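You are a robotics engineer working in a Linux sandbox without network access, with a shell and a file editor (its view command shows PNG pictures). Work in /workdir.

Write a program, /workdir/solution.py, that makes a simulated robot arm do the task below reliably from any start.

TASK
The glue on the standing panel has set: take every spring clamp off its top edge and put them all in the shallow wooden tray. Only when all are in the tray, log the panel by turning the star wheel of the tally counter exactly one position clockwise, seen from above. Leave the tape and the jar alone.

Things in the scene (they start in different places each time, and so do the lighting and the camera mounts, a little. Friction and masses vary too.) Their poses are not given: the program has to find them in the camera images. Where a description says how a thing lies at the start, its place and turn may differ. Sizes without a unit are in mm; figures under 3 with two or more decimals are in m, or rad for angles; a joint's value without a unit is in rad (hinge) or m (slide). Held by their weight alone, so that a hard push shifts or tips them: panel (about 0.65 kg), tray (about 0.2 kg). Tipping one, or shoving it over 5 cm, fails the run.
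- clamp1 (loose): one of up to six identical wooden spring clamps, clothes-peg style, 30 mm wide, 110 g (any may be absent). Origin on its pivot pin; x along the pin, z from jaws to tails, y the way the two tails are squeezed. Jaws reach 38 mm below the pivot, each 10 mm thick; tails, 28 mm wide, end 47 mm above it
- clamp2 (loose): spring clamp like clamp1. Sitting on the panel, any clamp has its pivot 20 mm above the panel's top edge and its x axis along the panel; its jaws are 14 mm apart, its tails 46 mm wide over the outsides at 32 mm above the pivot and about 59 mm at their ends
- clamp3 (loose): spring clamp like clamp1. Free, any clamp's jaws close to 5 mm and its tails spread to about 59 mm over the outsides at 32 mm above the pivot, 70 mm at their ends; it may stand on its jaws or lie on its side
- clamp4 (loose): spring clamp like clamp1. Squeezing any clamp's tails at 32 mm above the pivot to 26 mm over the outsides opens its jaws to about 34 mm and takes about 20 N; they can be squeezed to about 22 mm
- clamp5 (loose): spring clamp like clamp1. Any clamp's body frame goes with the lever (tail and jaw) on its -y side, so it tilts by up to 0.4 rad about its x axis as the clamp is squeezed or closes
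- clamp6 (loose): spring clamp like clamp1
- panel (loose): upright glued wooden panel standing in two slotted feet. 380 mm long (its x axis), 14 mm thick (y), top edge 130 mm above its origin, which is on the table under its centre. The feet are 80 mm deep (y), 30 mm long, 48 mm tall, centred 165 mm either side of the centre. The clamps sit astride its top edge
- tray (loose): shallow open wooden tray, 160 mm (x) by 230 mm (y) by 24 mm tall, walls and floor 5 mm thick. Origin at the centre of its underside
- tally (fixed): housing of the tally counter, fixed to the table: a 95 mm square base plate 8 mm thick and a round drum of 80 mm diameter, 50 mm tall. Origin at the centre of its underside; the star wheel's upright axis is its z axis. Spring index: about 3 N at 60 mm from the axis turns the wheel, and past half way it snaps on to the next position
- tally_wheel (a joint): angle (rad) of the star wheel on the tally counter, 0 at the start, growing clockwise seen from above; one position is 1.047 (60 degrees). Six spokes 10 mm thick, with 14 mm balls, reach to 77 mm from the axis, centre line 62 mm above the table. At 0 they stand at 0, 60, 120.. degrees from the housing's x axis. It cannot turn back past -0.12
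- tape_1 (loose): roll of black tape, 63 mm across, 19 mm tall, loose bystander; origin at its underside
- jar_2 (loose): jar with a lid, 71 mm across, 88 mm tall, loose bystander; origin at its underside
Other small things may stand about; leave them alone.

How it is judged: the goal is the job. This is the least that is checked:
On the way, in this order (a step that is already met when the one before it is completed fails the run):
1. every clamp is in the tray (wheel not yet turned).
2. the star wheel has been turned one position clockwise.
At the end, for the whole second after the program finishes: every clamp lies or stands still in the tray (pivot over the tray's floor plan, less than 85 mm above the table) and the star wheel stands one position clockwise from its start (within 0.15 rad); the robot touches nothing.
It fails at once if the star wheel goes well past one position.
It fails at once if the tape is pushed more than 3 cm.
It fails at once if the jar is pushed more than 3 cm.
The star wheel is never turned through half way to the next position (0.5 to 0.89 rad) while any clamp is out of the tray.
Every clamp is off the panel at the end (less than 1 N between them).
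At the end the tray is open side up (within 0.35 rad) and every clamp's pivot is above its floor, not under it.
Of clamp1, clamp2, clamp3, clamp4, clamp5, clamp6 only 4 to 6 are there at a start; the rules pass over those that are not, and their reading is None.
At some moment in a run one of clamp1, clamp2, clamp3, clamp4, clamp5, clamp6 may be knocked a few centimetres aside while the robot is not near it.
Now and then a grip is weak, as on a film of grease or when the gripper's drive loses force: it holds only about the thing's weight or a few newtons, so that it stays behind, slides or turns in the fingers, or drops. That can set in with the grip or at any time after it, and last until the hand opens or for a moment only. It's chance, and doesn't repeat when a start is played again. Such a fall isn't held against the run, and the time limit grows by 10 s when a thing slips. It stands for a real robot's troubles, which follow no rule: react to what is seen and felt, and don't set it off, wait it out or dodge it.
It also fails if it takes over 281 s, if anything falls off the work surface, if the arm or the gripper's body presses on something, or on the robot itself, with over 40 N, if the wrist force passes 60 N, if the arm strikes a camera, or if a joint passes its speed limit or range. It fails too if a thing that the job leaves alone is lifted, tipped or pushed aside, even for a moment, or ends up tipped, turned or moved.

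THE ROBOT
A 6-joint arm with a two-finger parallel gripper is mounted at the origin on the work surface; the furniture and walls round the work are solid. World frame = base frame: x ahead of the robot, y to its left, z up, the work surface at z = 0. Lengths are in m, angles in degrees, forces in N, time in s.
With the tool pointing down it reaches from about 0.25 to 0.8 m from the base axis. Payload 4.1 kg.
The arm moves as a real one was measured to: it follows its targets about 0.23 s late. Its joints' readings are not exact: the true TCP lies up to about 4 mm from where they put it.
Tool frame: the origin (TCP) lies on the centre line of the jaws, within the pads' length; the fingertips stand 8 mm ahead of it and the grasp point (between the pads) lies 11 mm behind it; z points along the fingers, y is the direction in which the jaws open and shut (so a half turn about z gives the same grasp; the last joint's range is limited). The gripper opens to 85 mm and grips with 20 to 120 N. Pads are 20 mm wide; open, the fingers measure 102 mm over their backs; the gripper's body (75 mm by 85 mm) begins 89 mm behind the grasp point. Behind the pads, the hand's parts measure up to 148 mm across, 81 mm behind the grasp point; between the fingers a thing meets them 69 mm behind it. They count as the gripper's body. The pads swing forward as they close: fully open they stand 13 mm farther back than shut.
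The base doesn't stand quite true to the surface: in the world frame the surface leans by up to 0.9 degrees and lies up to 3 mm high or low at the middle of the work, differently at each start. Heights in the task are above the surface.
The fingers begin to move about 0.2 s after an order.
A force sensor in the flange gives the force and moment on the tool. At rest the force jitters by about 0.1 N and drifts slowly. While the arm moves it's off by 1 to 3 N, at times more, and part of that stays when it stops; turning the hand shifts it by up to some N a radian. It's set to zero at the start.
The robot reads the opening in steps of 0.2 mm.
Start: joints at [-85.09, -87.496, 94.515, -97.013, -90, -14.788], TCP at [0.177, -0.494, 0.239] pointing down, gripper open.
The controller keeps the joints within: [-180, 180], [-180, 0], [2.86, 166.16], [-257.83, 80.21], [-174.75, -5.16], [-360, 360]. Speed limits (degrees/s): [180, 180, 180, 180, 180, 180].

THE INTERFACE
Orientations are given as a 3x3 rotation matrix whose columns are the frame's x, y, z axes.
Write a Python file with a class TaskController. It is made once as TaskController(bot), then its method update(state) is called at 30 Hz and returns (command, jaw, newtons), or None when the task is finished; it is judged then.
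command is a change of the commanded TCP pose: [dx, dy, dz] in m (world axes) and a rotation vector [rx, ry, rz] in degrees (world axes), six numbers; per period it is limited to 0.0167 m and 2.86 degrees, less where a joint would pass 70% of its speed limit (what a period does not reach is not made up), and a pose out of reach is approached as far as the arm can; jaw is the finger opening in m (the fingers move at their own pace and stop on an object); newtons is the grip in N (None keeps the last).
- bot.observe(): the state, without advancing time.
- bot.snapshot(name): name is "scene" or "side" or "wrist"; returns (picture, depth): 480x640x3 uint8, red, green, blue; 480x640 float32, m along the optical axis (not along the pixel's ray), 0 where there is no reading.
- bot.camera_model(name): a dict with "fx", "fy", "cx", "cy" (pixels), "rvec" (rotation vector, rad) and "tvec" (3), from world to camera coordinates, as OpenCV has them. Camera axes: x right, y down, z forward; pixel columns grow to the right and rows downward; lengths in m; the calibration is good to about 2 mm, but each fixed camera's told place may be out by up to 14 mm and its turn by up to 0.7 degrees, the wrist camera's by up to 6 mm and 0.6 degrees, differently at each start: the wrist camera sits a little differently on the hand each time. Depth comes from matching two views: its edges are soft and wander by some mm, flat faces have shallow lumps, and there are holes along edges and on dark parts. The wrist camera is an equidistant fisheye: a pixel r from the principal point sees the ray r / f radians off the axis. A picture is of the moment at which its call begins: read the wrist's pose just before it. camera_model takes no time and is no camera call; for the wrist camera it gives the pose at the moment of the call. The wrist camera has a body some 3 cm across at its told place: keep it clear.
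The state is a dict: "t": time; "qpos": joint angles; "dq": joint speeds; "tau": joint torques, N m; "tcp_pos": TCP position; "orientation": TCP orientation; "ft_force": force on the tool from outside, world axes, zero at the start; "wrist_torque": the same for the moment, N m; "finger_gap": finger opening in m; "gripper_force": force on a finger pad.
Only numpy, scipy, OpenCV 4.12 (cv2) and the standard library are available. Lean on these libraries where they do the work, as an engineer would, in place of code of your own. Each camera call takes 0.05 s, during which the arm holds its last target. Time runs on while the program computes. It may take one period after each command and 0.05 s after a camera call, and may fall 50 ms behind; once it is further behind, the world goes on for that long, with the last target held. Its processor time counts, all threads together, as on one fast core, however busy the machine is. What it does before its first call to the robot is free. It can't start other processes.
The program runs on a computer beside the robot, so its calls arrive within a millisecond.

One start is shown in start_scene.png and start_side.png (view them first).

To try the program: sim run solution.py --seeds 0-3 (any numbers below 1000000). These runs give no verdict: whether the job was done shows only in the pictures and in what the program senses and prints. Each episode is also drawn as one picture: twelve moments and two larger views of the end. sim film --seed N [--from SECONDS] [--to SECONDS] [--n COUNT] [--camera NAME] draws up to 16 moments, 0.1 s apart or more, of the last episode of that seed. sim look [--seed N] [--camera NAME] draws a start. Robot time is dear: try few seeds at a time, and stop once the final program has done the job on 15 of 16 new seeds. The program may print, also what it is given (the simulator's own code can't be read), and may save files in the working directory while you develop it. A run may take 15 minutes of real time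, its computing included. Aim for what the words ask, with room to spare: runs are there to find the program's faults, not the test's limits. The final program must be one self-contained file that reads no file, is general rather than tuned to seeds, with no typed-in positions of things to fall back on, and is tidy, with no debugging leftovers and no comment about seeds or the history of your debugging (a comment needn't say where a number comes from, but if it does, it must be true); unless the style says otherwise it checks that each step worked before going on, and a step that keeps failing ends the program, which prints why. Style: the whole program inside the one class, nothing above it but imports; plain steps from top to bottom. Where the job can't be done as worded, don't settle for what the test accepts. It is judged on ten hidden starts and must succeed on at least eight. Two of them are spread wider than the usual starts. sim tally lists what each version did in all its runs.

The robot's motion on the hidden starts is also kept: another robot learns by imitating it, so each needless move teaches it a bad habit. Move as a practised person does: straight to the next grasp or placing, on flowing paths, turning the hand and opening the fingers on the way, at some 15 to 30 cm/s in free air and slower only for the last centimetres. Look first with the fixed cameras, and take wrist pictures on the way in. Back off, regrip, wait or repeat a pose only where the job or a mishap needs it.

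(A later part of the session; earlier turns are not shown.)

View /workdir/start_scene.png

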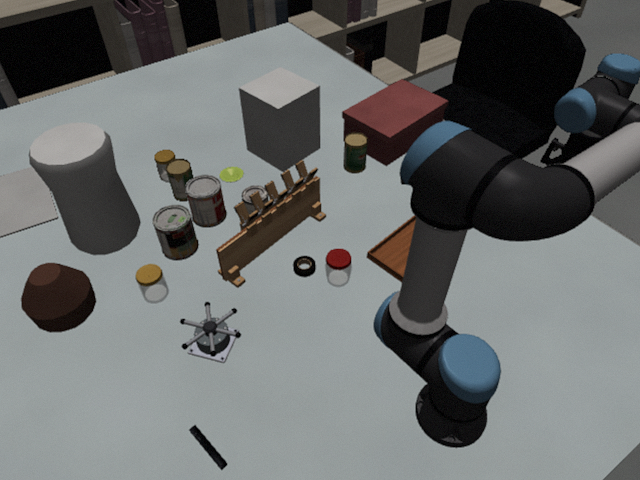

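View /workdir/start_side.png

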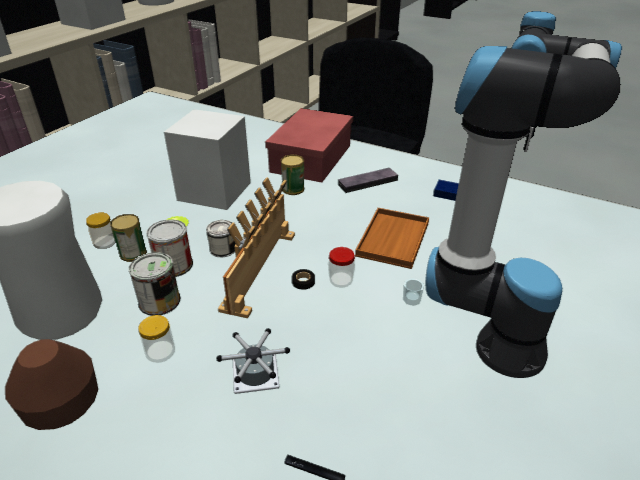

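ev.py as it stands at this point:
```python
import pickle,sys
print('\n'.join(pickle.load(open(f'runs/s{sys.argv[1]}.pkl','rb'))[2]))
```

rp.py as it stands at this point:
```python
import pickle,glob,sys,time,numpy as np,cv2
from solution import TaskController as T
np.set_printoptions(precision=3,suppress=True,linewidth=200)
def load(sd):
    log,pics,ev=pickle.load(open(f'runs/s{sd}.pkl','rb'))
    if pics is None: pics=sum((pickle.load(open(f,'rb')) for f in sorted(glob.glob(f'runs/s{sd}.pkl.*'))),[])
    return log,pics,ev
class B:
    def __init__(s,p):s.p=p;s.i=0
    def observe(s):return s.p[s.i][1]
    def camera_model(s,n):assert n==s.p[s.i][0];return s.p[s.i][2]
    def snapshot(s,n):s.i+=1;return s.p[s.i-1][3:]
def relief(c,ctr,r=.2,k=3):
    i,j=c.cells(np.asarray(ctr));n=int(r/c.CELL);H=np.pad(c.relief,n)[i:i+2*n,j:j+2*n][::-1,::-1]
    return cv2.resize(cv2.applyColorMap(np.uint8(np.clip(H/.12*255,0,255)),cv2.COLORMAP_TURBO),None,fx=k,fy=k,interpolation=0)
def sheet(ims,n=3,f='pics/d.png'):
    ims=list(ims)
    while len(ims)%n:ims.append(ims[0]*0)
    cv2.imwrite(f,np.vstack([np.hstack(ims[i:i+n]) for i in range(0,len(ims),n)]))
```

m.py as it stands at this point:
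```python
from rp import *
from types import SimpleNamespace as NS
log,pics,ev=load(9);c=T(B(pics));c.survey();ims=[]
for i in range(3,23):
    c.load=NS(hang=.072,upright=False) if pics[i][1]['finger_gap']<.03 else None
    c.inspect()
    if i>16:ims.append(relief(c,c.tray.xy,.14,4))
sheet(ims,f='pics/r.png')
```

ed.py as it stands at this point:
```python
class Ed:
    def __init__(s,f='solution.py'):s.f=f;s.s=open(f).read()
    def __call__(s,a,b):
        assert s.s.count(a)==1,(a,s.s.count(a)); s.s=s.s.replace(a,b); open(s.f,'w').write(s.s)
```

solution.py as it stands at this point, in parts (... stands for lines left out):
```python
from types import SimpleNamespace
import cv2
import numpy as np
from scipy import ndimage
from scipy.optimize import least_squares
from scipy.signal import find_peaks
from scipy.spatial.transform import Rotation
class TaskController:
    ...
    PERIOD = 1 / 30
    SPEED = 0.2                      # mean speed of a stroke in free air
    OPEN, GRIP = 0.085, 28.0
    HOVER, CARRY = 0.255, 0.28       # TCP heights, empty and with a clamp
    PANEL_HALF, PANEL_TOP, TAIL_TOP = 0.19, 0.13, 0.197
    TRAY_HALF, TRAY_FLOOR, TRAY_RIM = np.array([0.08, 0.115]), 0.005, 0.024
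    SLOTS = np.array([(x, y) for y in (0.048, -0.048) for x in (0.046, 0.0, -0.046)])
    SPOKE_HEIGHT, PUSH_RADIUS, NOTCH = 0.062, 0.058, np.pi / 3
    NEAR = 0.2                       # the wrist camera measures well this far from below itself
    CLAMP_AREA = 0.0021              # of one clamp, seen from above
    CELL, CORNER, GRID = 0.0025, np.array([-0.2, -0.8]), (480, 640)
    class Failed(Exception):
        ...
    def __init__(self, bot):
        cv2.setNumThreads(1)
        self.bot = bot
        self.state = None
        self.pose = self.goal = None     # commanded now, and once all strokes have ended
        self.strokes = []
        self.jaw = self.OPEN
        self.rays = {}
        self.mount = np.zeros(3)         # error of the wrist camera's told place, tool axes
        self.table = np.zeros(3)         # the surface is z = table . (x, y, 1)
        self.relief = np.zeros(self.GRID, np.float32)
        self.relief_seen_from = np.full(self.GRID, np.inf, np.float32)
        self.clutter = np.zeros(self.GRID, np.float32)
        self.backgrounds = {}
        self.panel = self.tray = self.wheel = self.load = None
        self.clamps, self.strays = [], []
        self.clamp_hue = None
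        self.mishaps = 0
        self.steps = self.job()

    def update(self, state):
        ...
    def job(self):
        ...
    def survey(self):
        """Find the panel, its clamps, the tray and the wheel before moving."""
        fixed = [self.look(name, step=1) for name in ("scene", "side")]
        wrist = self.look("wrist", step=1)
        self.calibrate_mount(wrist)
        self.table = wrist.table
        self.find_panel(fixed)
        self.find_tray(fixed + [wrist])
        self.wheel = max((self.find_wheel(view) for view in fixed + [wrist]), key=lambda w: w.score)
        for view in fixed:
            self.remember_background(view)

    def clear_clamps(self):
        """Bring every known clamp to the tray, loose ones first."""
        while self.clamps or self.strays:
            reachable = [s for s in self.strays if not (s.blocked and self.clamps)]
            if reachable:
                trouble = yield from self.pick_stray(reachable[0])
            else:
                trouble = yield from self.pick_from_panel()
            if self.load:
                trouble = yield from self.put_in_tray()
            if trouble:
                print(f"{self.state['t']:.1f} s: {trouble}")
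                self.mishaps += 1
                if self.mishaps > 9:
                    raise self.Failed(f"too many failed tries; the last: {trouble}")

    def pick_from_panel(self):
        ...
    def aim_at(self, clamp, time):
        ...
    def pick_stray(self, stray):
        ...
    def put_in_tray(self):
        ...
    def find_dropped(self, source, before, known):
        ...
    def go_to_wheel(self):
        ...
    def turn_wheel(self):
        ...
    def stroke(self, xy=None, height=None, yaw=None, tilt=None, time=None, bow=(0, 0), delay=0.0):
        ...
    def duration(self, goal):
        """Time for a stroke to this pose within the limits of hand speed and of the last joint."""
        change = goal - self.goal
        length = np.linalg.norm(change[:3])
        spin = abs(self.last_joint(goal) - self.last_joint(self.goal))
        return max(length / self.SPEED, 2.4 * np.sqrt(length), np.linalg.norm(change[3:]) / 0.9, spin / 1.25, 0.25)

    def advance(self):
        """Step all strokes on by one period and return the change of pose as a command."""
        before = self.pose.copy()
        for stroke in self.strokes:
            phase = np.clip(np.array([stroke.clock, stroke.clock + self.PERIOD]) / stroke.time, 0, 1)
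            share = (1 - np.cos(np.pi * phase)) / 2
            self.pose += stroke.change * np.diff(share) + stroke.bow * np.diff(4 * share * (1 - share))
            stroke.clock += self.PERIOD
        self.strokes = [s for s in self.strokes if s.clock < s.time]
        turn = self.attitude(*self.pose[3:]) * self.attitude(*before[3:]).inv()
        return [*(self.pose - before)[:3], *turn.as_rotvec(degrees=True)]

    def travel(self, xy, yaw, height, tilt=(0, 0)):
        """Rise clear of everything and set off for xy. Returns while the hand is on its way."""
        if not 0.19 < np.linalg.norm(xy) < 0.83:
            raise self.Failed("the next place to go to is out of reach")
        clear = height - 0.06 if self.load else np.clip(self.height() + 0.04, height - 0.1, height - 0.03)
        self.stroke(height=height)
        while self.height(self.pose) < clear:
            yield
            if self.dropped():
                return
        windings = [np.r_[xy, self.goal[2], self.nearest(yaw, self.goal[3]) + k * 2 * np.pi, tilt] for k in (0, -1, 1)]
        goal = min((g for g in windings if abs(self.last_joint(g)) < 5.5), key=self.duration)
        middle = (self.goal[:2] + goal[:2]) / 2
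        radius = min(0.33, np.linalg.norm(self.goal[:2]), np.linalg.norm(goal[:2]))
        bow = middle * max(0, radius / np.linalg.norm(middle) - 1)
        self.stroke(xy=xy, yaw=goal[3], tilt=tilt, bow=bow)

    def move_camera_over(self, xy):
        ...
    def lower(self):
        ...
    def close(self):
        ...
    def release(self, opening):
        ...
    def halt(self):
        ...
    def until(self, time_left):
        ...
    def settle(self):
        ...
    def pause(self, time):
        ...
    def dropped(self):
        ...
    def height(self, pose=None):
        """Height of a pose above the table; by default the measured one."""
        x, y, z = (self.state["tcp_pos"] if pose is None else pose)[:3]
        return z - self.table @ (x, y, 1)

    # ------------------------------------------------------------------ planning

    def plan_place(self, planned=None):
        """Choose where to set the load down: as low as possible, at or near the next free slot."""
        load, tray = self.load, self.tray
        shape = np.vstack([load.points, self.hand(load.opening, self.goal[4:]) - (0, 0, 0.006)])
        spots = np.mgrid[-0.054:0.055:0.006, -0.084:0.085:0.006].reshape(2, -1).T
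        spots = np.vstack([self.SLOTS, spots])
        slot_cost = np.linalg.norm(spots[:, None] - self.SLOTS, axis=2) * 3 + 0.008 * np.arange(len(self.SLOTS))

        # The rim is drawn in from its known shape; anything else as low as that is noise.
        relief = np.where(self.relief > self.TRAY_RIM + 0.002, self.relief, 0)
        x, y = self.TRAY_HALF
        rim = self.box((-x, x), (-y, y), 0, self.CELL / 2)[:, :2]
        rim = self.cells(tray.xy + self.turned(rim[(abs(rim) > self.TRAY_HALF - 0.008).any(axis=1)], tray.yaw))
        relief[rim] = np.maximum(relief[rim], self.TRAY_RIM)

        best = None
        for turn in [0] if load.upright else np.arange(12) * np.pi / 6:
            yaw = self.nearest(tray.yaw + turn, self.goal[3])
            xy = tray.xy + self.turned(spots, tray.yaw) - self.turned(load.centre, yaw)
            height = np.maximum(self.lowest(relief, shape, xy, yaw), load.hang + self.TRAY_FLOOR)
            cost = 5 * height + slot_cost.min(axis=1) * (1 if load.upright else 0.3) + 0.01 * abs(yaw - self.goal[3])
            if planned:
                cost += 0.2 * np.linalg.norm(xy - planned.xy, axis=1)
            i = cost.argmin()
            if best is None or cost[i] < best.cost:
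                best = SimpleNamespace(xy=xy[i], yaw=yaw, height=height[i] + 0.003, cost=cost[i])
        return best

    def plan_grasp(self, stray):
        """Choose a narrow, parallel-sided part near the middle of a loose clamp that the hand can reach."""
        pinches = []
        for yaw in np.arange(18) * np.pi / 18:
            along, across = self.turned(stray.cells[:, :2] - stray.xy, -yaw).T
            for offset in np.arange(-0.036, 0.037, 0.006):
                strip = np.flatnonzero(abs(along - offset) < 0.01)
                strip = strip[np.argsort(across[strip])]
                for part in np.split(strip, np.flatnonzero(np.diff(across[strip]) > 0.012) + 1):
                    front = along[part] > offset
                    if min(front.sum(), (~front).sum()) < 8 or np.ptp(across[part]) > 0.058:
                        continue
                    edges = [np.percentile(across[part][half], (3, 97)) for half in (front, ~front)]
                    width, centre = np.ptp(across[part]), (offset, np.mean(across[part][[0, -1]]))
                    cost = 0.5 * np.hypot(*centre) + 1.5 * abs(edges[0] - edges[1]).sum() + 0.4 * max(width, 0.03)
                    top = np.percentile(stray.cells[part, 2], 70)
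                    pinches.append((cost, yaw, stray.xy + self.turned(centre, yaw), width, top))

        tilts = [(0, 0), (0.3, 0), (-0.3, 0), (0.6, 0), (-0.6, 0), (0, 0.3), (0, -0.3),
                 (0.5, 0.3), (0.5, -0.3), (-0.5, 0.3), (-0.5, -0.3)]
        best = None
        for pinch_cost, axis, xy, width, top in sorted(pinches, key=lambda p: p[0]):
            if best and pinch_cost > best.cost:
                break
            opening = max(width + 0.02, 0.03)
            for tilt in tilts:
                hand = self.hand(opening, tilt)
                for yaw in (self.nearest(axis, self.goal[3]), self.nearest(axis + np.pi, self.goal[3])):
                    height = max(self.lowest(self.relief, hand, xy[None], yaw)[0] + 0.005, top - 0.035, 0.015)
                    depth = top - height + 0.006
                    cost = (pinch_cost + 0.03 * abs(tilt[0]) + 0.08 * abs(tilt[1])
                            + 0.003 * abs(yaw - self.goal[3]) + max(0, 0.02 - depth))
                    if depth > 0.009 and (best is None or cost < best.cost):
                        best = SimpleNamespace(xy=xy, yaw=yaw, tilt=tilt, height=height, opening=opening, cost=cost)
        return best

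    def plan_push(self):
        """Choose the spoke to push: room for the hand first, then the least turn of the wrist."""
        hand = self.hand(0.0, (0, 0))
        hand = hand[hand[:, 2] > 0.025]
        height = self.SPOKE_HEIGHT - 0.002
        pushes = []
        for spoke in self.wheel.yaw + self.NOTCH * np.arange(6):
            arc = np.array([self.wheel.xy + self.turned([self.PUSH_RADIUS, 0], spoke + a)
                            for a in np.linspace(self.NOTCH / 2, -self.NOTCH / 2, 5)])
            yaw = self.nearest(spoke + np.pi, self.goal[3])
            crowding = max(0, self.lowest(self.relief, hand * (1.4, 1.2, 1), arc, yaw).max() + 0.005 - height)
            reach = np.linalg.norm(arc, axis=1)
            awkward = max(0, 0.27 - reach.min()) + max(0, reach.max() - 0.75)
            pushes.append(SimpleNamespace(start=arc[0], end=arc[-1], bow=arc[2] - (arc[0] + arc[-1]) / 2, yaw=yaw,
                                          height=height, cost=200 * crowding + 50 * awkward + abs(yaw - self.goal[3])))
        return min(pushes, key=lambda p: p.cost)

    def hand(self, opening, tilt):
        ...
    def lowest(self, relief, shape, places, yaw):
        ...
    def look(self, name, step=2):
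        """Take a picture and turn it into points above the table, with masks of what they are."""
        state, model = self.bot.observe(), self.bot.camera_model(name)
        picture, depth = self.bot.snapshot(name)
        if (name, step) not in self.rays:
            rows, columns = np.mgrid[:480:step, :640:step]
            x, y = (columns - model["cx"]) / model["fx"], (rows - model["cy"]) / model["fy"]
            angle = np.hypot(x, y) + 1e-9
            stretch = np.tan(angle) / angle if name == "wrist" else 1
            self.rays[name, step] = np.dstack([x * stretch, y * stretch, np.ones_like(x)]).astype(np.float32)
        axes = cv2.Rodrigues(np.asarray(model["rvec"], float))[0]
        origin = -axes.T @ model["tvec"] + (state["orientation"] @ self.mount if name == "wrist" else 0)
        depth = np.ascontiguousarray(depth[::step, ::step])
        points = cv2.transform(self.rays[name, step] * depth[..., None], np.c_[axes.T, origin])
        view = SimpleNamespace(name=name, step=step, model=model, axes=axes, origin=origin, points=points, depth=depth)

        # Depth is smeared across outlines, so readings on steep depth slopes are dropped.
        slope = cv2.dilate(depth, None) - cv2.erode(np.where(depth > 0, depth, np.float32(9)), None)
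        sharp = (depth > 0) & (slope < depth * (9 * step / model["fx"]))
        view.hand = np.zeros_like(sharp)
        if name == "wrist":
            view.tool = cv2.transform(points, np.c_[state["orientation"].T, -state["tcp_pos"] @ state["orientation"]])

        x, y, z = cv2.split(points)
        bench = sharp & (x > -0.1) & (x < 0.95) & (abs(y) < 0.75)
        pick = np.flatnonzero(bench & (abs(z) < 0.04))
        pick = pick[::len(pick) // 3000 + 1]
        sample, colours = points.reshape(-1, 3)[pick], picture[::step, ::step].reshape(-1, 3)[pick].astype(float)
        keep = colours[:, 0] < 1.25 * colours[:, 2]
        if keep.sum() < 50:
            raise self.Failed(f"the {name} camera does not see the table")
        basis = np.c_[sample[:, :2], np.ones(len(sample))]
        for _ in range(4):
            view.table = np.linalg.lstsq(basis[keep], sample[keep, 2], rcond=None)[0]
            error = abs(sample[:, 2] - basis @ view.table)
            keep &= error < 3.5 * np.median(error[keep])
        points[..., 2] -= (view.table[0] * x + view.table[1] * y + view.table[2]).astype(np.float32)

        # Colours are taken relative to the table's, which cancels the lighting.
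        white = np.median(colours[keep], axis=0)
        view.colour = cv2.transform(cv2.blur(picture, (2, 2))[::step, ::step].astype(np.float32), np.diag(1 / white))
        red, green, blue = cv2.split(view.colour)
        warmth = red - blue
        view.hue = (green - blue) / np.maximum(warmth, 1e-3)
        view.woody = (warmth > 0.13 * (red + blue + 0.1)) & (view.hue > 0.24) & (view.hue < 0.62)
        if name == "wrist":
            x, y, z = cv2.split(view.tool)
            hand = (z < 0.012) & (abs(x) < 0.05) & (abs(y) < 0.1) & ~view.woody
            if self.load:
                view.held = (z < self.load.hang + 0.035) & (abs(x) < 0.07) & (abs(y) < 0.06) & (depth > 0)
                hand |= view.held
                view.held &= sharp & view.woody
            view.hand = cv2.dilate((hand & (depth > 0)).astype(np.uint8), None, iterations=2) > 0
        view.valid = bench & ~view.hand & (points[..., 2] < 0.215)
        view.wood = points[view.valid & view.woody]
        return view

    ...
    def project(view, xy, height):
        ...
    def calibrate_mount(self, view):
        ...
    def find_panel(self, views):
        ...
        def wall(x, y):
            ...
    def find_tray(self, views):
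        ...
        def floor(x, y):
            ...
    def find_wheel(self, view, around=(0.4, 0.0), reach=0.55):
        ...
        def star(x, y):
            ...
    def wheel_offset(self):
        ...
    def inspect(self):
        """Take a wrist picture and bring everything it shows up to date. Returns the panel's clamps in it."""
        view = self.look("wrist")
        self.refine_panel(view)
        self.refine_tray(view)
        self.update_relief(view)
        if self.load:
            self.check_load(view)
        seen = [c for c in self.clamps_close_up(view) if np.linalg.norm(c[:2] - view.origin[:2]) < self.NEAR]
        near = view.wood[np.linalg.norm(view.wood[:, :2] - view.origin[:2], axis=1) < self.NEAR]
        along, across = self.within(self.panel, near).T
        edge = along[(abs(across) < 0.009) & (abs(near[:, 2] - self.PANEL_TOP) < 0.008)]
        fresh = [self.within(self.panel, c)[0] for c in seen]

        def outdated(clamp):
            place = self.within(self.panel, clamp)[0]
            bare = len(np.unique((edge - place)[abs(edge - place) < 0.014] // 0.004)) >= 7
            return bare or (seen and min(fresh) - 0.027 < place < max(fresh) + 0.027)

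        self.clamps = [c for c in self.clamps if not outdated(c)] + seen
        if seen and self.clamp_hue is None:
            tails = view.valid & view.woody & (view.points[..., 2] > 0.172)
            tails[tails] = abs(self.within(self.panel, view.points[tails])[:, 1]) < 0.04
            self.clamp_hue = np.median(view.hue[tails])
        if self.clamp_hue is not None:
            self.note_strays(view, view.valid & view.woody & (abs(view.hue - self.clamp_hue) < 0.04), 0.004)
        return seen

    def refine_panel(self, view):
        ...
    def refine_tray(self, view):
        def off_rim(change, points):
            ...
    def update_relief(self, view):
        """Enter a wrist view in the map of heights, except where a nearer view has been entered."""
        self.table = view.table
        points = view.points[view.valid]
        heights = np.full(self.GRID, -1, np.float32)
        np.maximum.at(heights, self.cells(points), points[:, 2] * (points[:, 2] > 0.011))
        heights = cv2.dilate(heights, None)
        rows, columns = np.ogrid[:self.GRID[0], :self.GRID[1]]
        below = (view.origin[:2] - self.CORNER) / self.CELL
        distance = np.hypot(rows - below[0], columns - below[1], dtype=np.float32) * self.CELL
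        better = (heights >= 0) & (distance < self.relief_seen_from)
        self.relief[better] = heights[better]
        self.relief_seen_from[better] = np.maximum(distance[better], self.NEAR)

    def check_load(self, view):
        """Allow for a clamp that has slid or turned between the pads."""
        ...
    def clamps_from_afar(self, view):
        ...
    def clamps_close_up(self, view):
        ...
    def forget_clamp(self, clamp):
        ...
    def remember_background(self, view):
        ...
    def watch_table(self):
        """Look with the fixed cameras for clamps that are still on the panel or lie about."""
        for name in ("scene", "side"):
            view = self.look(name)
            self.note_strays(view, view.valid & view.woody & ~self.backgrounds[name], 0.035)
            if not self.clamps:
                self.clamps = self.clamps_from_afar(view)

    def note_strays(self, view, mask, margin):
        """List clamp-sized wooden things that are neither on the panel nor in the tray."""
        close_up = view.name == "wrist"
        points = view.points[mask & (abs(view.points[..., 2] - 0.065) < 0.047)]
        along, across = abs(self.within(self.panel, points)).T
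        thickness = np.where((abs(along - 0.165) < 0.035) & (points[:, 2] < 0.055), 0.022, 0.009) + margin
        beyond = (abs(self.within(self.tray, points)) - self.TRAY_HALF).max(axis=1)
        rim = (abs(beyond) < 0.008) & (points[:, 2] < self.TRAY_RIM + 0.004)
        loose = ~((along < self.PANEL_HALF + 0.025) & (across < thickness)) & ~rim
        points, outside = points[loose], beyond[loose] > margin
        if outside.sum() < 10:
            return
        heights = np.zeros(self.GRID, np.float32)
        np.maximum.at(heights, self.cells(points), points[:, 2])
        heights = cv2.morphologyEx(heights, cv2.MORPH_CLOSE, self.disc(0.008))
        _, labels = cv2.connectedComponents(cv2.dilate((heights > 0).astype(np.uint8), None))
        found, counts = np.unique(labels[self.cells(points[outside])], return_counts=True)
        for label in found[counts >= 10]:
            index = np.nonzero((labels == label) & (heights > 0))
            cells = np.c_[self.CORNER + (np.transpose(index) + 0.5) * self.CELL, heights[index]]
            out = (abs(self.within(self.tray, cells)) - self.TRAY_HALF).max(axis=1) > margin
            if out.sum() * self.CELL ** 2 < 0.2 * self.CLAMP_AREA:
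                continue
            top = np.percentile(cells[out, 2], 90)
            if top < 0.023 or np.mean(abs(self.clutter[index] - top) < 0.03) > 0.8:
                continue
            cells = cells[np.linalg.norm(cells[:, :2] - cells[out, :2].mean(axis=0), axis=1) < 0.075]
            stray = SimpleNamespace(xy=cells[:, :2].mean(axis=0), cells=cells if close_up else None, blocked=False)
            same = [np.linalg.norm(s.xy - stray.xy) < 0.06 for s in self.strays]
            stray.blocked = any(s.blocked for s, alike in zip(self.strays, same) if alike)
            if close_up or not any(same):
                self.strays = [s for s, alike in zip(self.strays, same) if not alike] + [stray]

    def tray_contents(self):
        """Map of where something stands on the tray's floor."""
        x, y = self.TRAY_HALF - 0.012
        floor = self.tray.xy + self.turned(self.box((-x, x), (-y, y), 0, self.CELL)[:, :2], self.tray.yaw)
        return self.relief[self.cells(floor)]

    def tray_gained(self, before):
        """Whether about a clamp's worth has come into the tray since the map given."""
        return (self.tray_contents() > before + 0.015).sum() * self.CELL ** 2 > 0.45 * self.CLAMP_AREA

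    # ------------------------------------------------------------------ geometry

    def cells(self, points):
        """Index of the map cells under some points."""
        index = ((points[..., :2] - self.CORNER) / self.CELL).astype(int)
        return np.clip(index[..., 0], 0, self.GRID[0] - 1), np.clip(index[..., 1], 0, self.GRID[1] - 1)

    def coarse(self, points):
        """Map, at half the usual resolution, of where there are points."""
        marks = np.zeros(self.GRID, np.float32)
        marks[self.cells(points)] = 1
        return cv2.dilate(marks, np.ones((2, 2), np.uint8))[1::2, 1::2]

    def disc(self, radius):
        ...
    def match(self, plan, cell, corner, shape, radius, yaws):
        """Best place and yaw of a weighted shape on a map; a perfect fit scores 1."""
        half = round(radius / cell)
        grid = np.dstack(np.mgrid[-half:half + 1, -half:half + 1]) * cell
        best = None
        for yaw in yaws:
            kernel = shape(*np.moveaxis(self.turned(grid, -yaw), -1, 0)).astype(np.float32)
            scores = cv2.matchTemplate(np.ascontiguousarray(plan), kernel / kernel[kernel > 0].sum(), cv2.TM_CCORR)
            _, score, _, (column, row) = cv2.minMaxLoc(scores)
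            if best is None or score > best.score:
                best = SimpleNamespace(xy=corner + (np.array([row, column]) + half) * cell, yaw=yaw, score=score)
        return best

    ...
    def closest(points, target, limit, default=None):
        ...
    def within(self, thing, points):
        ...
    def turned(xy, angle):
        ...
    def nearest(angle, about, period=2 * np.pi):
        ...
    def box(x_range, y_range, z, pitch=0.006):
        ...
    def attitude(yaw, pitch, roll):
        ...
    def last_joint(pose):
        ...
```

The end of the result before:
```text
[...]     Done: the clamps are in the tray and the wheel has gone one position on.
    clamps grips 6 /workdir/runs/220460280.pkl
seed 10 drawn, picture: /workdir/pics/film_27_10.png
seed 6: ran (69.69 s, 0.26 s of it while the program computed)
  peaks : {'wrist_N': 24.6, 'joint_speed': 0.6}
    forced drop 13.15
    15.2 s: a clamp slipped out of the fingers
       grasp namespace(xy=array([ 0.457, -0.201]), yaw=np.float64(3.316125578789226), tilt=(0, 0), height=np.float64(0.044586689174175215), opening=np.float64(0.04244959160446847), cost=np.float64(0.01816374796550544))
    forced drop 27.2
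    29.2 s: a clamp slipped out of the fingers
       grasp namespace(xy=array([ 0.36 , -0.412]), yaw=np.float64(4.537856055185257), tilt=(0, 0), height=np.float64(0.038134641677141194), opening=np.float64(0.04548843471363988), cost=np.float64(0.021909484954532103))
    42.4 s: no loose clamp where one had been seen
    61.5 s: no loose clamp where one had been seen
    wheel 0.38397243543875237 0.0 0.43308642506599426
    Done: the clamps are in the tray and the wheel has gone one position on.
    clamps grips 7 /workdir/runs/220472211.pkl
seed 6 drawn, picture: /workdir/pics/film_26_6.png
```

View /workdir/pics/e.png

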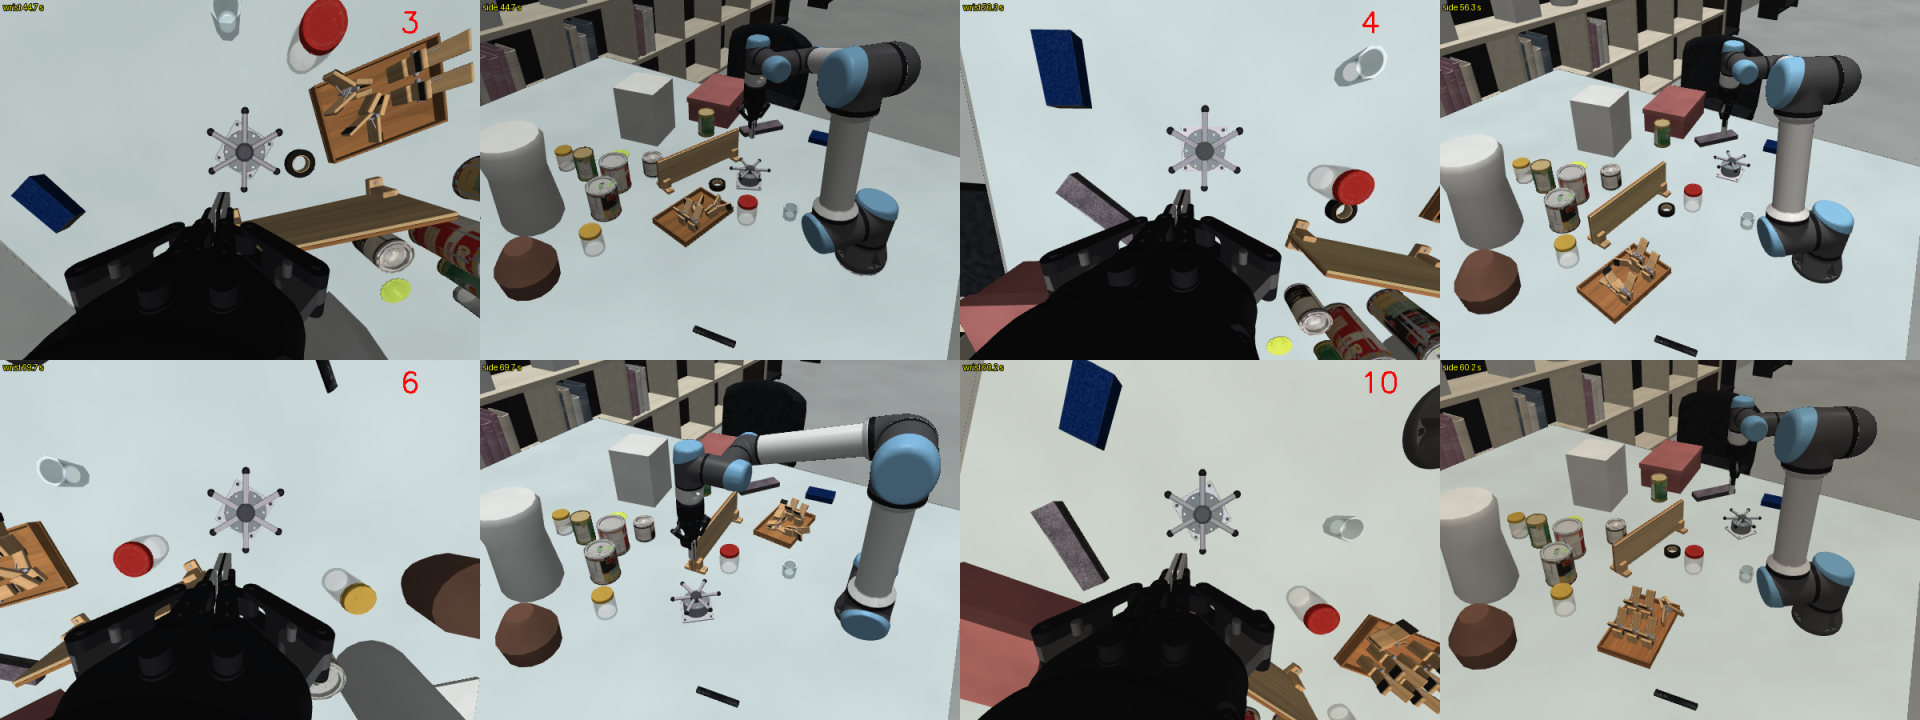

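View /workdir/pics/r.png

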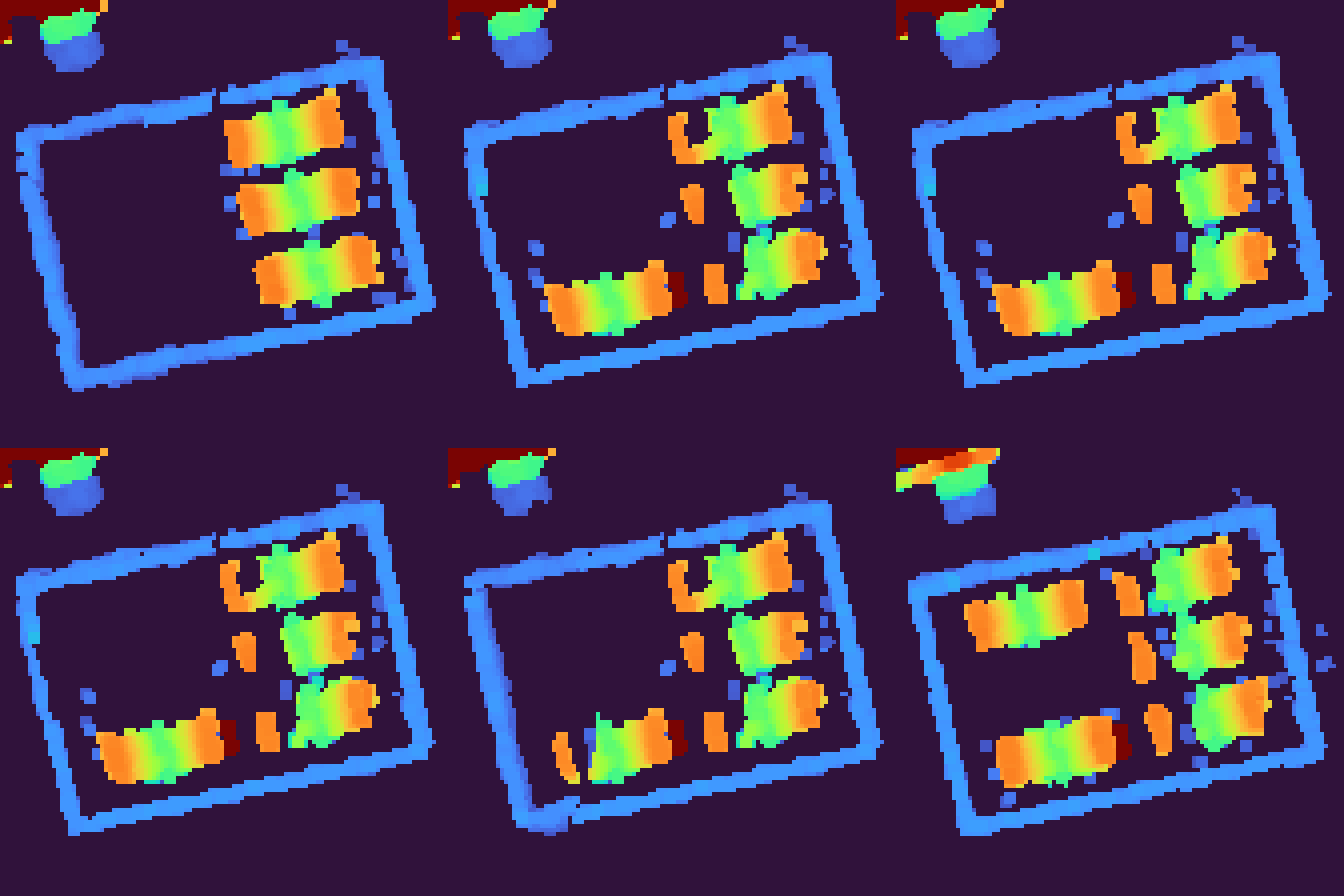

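```bash
cd /workdir; python3 ev.py 6 | sed 's/tray\[.*seen/seen/' | cut -c1-200 | tail -48; cat > m.py <<'E'
from rp import *
log,pics,ev=load(6)
F=np.array([l[0]['ft_force'] for l in log]);i=F[:,2].argmax();print(log[i][0]['t'],F[i],log[i][0]['tcp_pos'])
def im(p):
    x=np.uint8(255*(p[3][...,::-1]/255.)**.7);cv2.putText(x,'%.1f'%p[1]['t'],(10,30),0,1,(0,0,255),2);return x
near=lambda t,n='wrist':im(min((p for p in pics if p[0]==n),key=lambda p:abs(p[1]['t']-t)))
ims=[near(t) for t in (16.5,22,30.5,36,42.4,61.5)]+[near(59,'side')]
log,pics,ev=load(10);ims+=[near(8.5),near(52)]
sheet(ims)
E
python3 m.py
```

View /workdir/pics/d.png

```text
   place [0.046 0.048] h0.080 hang0.072 yaw 3.07
6.5 #5 tcp[ 0.45  -0.286  0.283] seen[[0.5624, -0.1087, 0.1994]] n=4 strays[] dbg[-0.004 -0.002]
   place [0.046 0.048] h0.080 hang0.072 yaw 3.07
9.5 #6 tcp[ 0.326 -0.352  0.148] seen[] n=4 strays[] dbgNone
10.8 #7 tcp[ 0.492 -0.183  0.261] seen[[0.5651, -0.1089, 0.2004], [0.5581, -0.051, 0.2004], [0.5534, 0.003, 0.2006], [0.5469, 0.0635, 0.2002]] n=4 strays[] dbgNone
11.3 #8 tcp[ 0.556 -0.117  0.247] seen[[0.5676, -0.1085, 0.2007], [0.5603, -0.0506, 0.2007], [0.5545, 0.0028, 0.2006]] n=4 strays[] dbgNone
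   gap 0.0193
   place [0.    0.048] h0.080 hang0.072 yaw 3.07
14.2 #9 tcp[ 0.461 -0.242  0.283] seen[[0.5571, -0.0498, 0.2]] n=3 strays[array([ 0.464, -0.202])] dbgNone
   place [0.    0.048] h0.080 hang0.072 yaw 3.07
15.2 #10 tcp[ 0.399 -0.318  0.285] seen[] n=3 strays[array([ 0.464, -0.202])] dbgNone
16.4 #11 tcp[ 0.509 -0.218  0.259] seen[[0.5604, -0.0515, 0.1999]] n=3 strays[array([ 0.463, -0.199])] dbgNone
   grasp namespace(xy=array([ 0.457, -0.201]), yaw=np.float64(3.316125578789226), tilt=(0, 0), height=np.float64(0.044586689174175215), opening=np.float64(0.04244959160446847), cost=np.float64(0.01816
   gap 0.0282
   place [ 0.006 -0.046] h0.053 hang0.045 yaw 3.07
19.9 #12 tcp[ 0.457 -0.204  0.228] seen[] n=3 strays[] dbgNone
   place [ 0.006 -0.046] h0.053 hang0.045 yaw 3.07
22.4 #13 tcp[ 0.375 -0.262  0.142] seen[] n=3 strays[] dbgNone
23.6 #14 tcp[ 0.501 -0.12   0.26 ] seen[[0.5603, -0.0505, 0.2006], [0.5535, 0.0037, 0.2005], [0.547, 0.0626, 0.2004]] n=3 strays[] dbgNone
24.1 #15 tcp[ 0.555 -0.058  0.246] seen[[0.5615, -0.0501, 0.2006], [0.5555, 0.0037, 0.2008], [0.5492, 0.0622, 0.2009]] n=3 strays[] dbgNone
   gap 0.0193
   place [0.    0.048] h0.080 hang0.072 yaw 3.07
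27.2 #16 tcp[ 0.444 -0.241  0.283] seen[] n=2 strays[] dbg[-0.004 -0.001]
   place [-0.     0.048] h0.080 hang0.072 yaw 3.07
29.2 #17 tcp[ 0.372 -0.357  0.214] seen[] n=2 strays[array([ 0.358, -0.405])] dbgNone
30.1 #18 tcp[ 0.405 -0.406  0.26 ] seen[] n=2 strays[array([ 0.359, -0.412]), array([ 0.561, -0.231])] dbgNone
   grasp namespace(xy=array([ 0.36 , -0.412]), yaw=np.float64(4.537856055185257), tilt=(0, 0), height=np.float64(0.038134641677141194), opening=np.float64(0.04548843471363988), cost=np.float64(0.02190
   gap 0.0270
   place [-0.046  0.048] h0.046 hang0.038 yaw -1.64
38.3 #19 tcp[ 0.361 -0.414  0.204] seen[] n=2 strays[array([ 0.561, -0.231])] dbgNone
   place [-0.046  0.048] h0.046 hang0.038 yaw -1.64
41.0 #20 tcp[ 0.416 -0.356  0.135] seen[] n=2 strays[array([ 0.561, -0.231])] dbgNone
42.4 #21 tcp[ 0.561 -0.185  0.259] seen[] n=2 strays[] dbgNone
45.4 #22 tcp[ 0.556 -0.013  0.258] seen[[0.5556, 0.0044, 0.2004], [0.5489, 0.0631, 0.2004]] n=2 strays[] dbgNone
45.9 #23 tcp[0.556 0.002 0.245] seen[[0.5551, 0.006, 0.2004], [0.5504, 0.0636, 0.2006]] n=2 strays[] dbgNone
   gap 0.0191
   place [-0.     0.048] h0.080 hang0.072 yaw -3.22
49.2 #24 tcp[ 0.43  -0.246  0.283] seen[] n=1 strays[] dbg[-0.003 -0.002]
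   place [0.    0.048] h0.080 hang0.072 yaw -3.21
52.1 #25 tcp[ 0.372 -0.357  0.147] seen[] n=1 strays[] dbgNone
54.1 #26 tcp[ 0.521 -0.008  0.26 ] seen[[0.55, 0.064, 0.2007]] n=1 strays[] dbgNone
54.6 #27 tcp[0.548 0.057 0.246] seen[[0.5499, 0.0646, 0.2006]] n=1 strays[] dbgNone
   gap 0.0193
   place [ 0.048 -0.054] h0.080 hang0.072 yaw -3.21
57.8 #28 tcp[ 0.408 -0.139  0.284] seen[] n=0 strays[] dbg[-0.005 -0.001]
   place [ 0.048 -0.054] h0.080 hang0.072 yaw -3.21
60.8 #29 tcp[ 0.329 -0.249  0.148] seen[] n=0 strays[array([ 0.315, -0.248])] dbgNone
61.5 #30 tcp[ 0.362 -0.252  0.258] seen[] n=0 strays[] dbgNone
59.75 [-2.205 -5.218 25.944] [ 0.329 -0.249  0.088]
```

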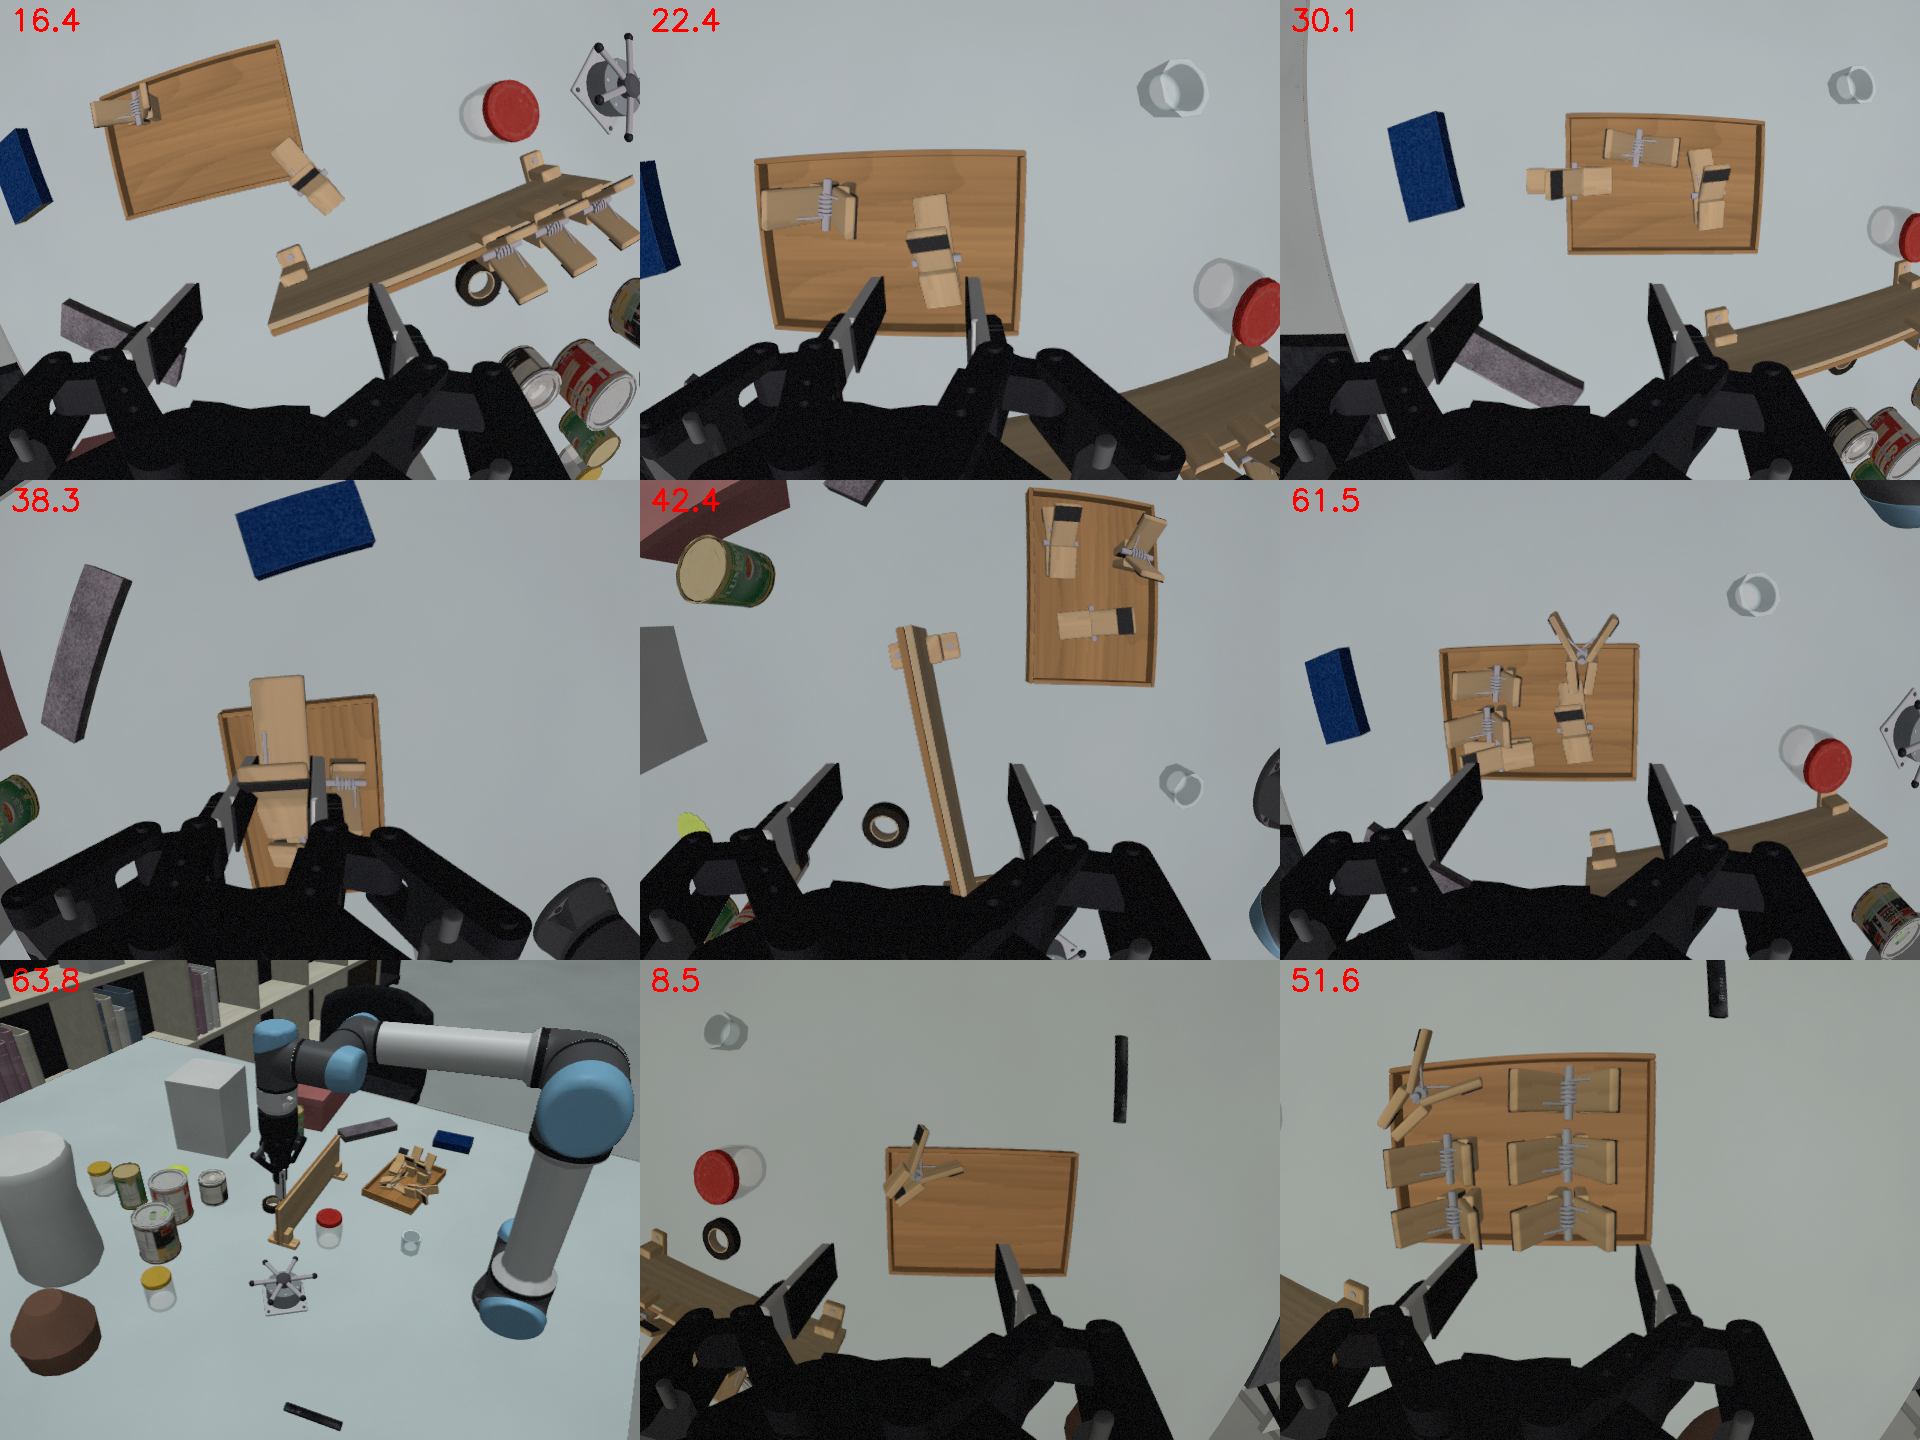

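```bash
cd /workdir; python3 - <<'E'
from ed import Ed
rep=Ed()
def between(a,b,new):
    i=rep.s.index(a);j=rep.s.index(b,i);rep(rep.s[i:j],new)
rep(" & (abs(y) < 0.1) & ~view.woody"," & (abs(y) < 0.1)")
between('''    def plan_place''','''    def plan_grasp''','''    def plan_place(self, planned=None):
        """Choose where to set the load down: on the floor, at the next slot, leaving the others free."""
        load, tray = self.load, self.tray
        shape = np.vstack([load.points, self.hand(load.opening, self.goal[4:]) - (0, 0, 0.006)])
        outline = load.points[::len(load.points) // 30 + 1, :2] - load.centre
        spots = np.vstack([self.SLOTS, np.mgrid[-0.054:0.055:0.006, -0.084:0.085:0.006].reshape(2, -1).T])
        slot_cost = np.linalg.norm(spots[:, None] - self.SLOTS, axis=2) * 3 + 0.008 * np.arange(len(self.SLOTS))

        # Low specks in the relief are noise, and the rim is drawn in from its known shape.
        relief = np.where(self.relief > self.TRAY_RIM + 0.002, self.relief, 0)
        floor = self.cells_under(tray, self.TRAY_HALF - 0.015)
        relief[floor] = np.maximum(relief, cv2.morphologyEx(self.relief, cv2.MORPH_OPEN, self.disc(0.005)))[floor]
        rim = self.cells_under(tray, self.TRAY_HALF, self.TRAY_HALF - 0.008)
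        relief[rim] = np.maximum(relief[rim], self.TRAY_RIM)
        probe = self.box((-0.012, 0.012), (-0.026, 0.026), 0)
        free = self.SLOTS[self.lowest(relief, probe, tray.xy + self.turned(self.SLOTS, tray.yaw), tray.yaw) < 0.012]

        best = None
        for turn in [0] if load.upright else np.arange(12) * np.pi / 6:
            yaw = self.wound(tray.xy, tray.yaw + turn)
            xy = tray.xy + self.turned(spots, tray.yaw) - self.turned(load.centre, yaw)
            height = np.maximum(self.lowest(relief, shape, xy, yaw), load.hang + self.TRAY_FLOOR)
            covered = spots[:, None] + self.turned(outline, turn)
            overhang = np.maximum((abs(covered) - self.TRAY_HALF).max(axis=(1, 2)), 0)
            spoilt = (abs(covered[:, :, None] - free) < (0.021, 0.038)).all(axis=3).any(axis=1).sum(axis=1)
            cost = (5 * height + 10 * overhang + 0.05 * spoilt * bool(self.clamps)
                    + slot_cost.min(axis=1) * (1 if load.upright else 0.2) + 0.01 * abs(yaw - self.goal[3]))
''' + rep.s[rep.s.index("            if planned:"):rep.s.index("    def plan_grasp")])
between('''        windings = [''','''        middle =''','''        goal = np.r_[xy, self.goal[2], self.wound(xy, yaw), tilt]
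''')
rep('''    def advance(self):''','''    def wound(self, xy, yaw):
        """The yaw, give or take whole turns, that is quickest to reach within the last joint's range."""
        yaws = self.nearest(yaw, self.goal[3]) + np.array([0, -2, 2]) * np.pi
        poses = [np.r_[xy, self.goal[2], turned, self.goal[4:]] for turned in yaws]
        return min((pose for pose in poses if abs(self.last_joint(pose)) < 5.8), key=self.duration)[3]

    def advance(self):''')
rep("for yaw in (self.nearest(axis, self.goal[3]), self.nearest(axis + np.pi, self.goal[3])):","for yaw in yaws:")
rep("            opening = max(width + 0.02, 0.03)\n","            opening, yaws = max(width + 0.02, 0.03), (self.wound(xy, axis), self.wound(xy, axis + np.pi))\n")
rep("yaw = self.nearest(spoke + np.pi, self.goal[3])","yaw = self.wound(arc[0], spoke + np.pi)")
between('''        x, y = self.TRAY_HALF - 0.012''','''    def tray_gained''','''        return self.relief[self.cells_under(self.tray, self.TRAY_HALF - 0.012)]

''')
rep('''        return (self.tray_contents() > before + 0.015).sum() * self.CELL ** 2 > 0.45 * self.CLAMP_AREA''','''        return np.mean(self.tray_contents() > before + 0.015) * 4 * np.prod(self.TRAY_HALF - 0.012) > 0.45 * self.CLAMP_AREA''')
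rep('''    def coarse(''','''    def cells_under(self, thing, half, hollow=(-1, -1)):
        """Index of the map cells in a rectangle, or a rectangular frame, centred on a thing."""
        points = self.box((-half[0], half[0]), (-half[1], half[1]), 0, 0.7 * self.CELL)[:, :2]
        return self.cells(thing.xy + self.turned(points[(abs(points) > hollow).any(axis=1)], thing.yaw))

    def coarse(''')
rep('''        self.relief_seen_from[better] = np.maximum(distance[better], self.NEAR)
''','''        self.relief_seen_from[better] = np.maximum(distance[better], self.NEAR)
        panel = self.cells_under(self.panel, (self.PANEL_HALF, 0.008))
        self.relief[panel] = np.maximum(self.relief[panel], self.PANEL_TOP)
''')
rep('''            self.remember_background(view)
''','''            self.remember_background(view)
        self.relief[:] = self.clutter
''')
between('''        along, across = abs(self.within(self.panel, points)).T''','''        if outside.sum()''','''        distance = np.linalg.norm(points[:, :2] - view.origin[:2], axis=1)
        slack = 0.002 + 0.035 * distance if close_up else 0.035
        along, across = abs(self.within(self.panel, points)).T
        foot = abs(along - 0.165) < 0.03 + slack
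        thickness = np.select([foot & (points[:, 2] < 0.026), foot & (points[:, 2] < 0.056)], [0.042, 0.024], 0.009)
        beyond = (abs(self.within(self.tray, points)) - self.TRAY_HALF).max(axis=1)
        loose = (along > self.PANEL_HALF + 0.01 + slack) | (across > thickness + slack)
        loose &= (abs(beyond) > 0.008) | (points[:, 2] > self.TRAY_RIM + 0.004)
        points, outside = points[loose], (beyond > slack + 0.01)[loose]
''')
between('''            out = (abs(self.within(self.tray, cells))''','''            top =''','''            beyond = (abs(self.within(self.tray, cells)) - self.TRAY_HALF).max(axis=1)
            out = beyond > 0.004
            if len(cells) * self.CELL ** 2 < 0.3 * self.CLAMP_AREA or (beyond > 0.018).sum() < 12:
                continue
''')
rep('''            cells = cells[np.linalg.norm(cells[:, :2] - cells[out, :2].mean(axis=0), axis=1) < 0.075]
            stray = SimpleNamespace(xy=cells[:, :2].mean(axis=0), cells=cells if close_up else None, blocked=False)
''','''            # A clamp that hangs over the rim may touch others inside the tray.
            apart = np.linalg.norm(cells[:, :2] - cells[out, :2].mean(axis=0), axis=1)
            if apart.min() > 0.04:
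                apart = np.linalg.norm(cells[:, :2] - cells[beyond.argmax(), :2], axis=1) - 0.02
            stray = SimpleNamespace(xy=cells[apart < 0.055, :2].mean(axis=0),
                                    cells=cells[apart < 0.07] if close_up else None)
''')
rep("def note_strays(self, view, mask, margin):","def note_strays(self, view, mask):")
rep("~self.backgrounds[name], 0.035)","~self.backgrounds[name])")
rep("< 0.04), 0.004)","< 0.04))")
rep('''                print(f"{self.state['t']:.1f} s: {trouble}")
                self.mishaps += 1
                if self.mishaps > 9:
                    raise self.Failed(f"too many failed tries; the last: {trouble}")
''','''                print(f"{self.state['t']:.1f} s: {trouble}")
            self.tries += 1
            if self.tries >= 20:
                raise self.Failed(f"clamps are still out of the tray after {self.tries} tries")
''')
rep("self.mishaps = 0","self.tries = 0")
E
cat > m.py <<'E'
from rp import *
from types import SimpleNamespace as NS
for sd in (2,3,4,5,6,7,8,9,10,11):
    log,pics,ev=load(sd);c=T(B(pics));c.survey();print('\n',sd,end=': ')
    i=3
    while i<(22 if sd==5 else len(pics)):
        c.bot.i=i;c.strays=[];p=pics[i]
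        if p[0]=='wrist':
            c.load=NS(hang=.072,upright=False) if p[1]['gripper_force']>10 and p[1]['finger_gap']>.005 else None
            c.inspect();i+=1
        else: c.load=None;c.watch_table();i+=2;print('[fixed',len(c.clamps),end=']')
        if c.strays:print('%.1f'%p[1]['t'],[s.xy for s in c.strays],end=';')
E
python3 m.py
```

```text

 2: [fixed 1][fixed 0]
 3: 7.0 [array([0.646, 0.057])];8.2 [array([0.632, 0.069])];9.5 [array([0.638, 0.064])];[fixed 0][fixed 0]
 4: 30.3 [array([0.56 , 0.276])];31.6 [array([0.573, 0.268])];32.9 [array([0.576, 0.257])];[fixed 1][fixed 1]
 5: 
 6: 14.2 [array([ 0.469, -0.198])];16.4 [array([ 0.469, -0.196])];29.2 [array([ 0.359, -0.418])];30.1 [array([ 0.359, -0.425])];60.8 [array([ 0.307, -0.247])];61.5 [array([ 0.31 , -0.246])];[fixed 1][fixed 1]
 7: [fixed 0][fixed 0]
 8: [fixed 1]
 9: [fixed 0][fixed 0]
 10: [fixed 1][fixed 1]
 11: [fixed 1][fixed 1]
```

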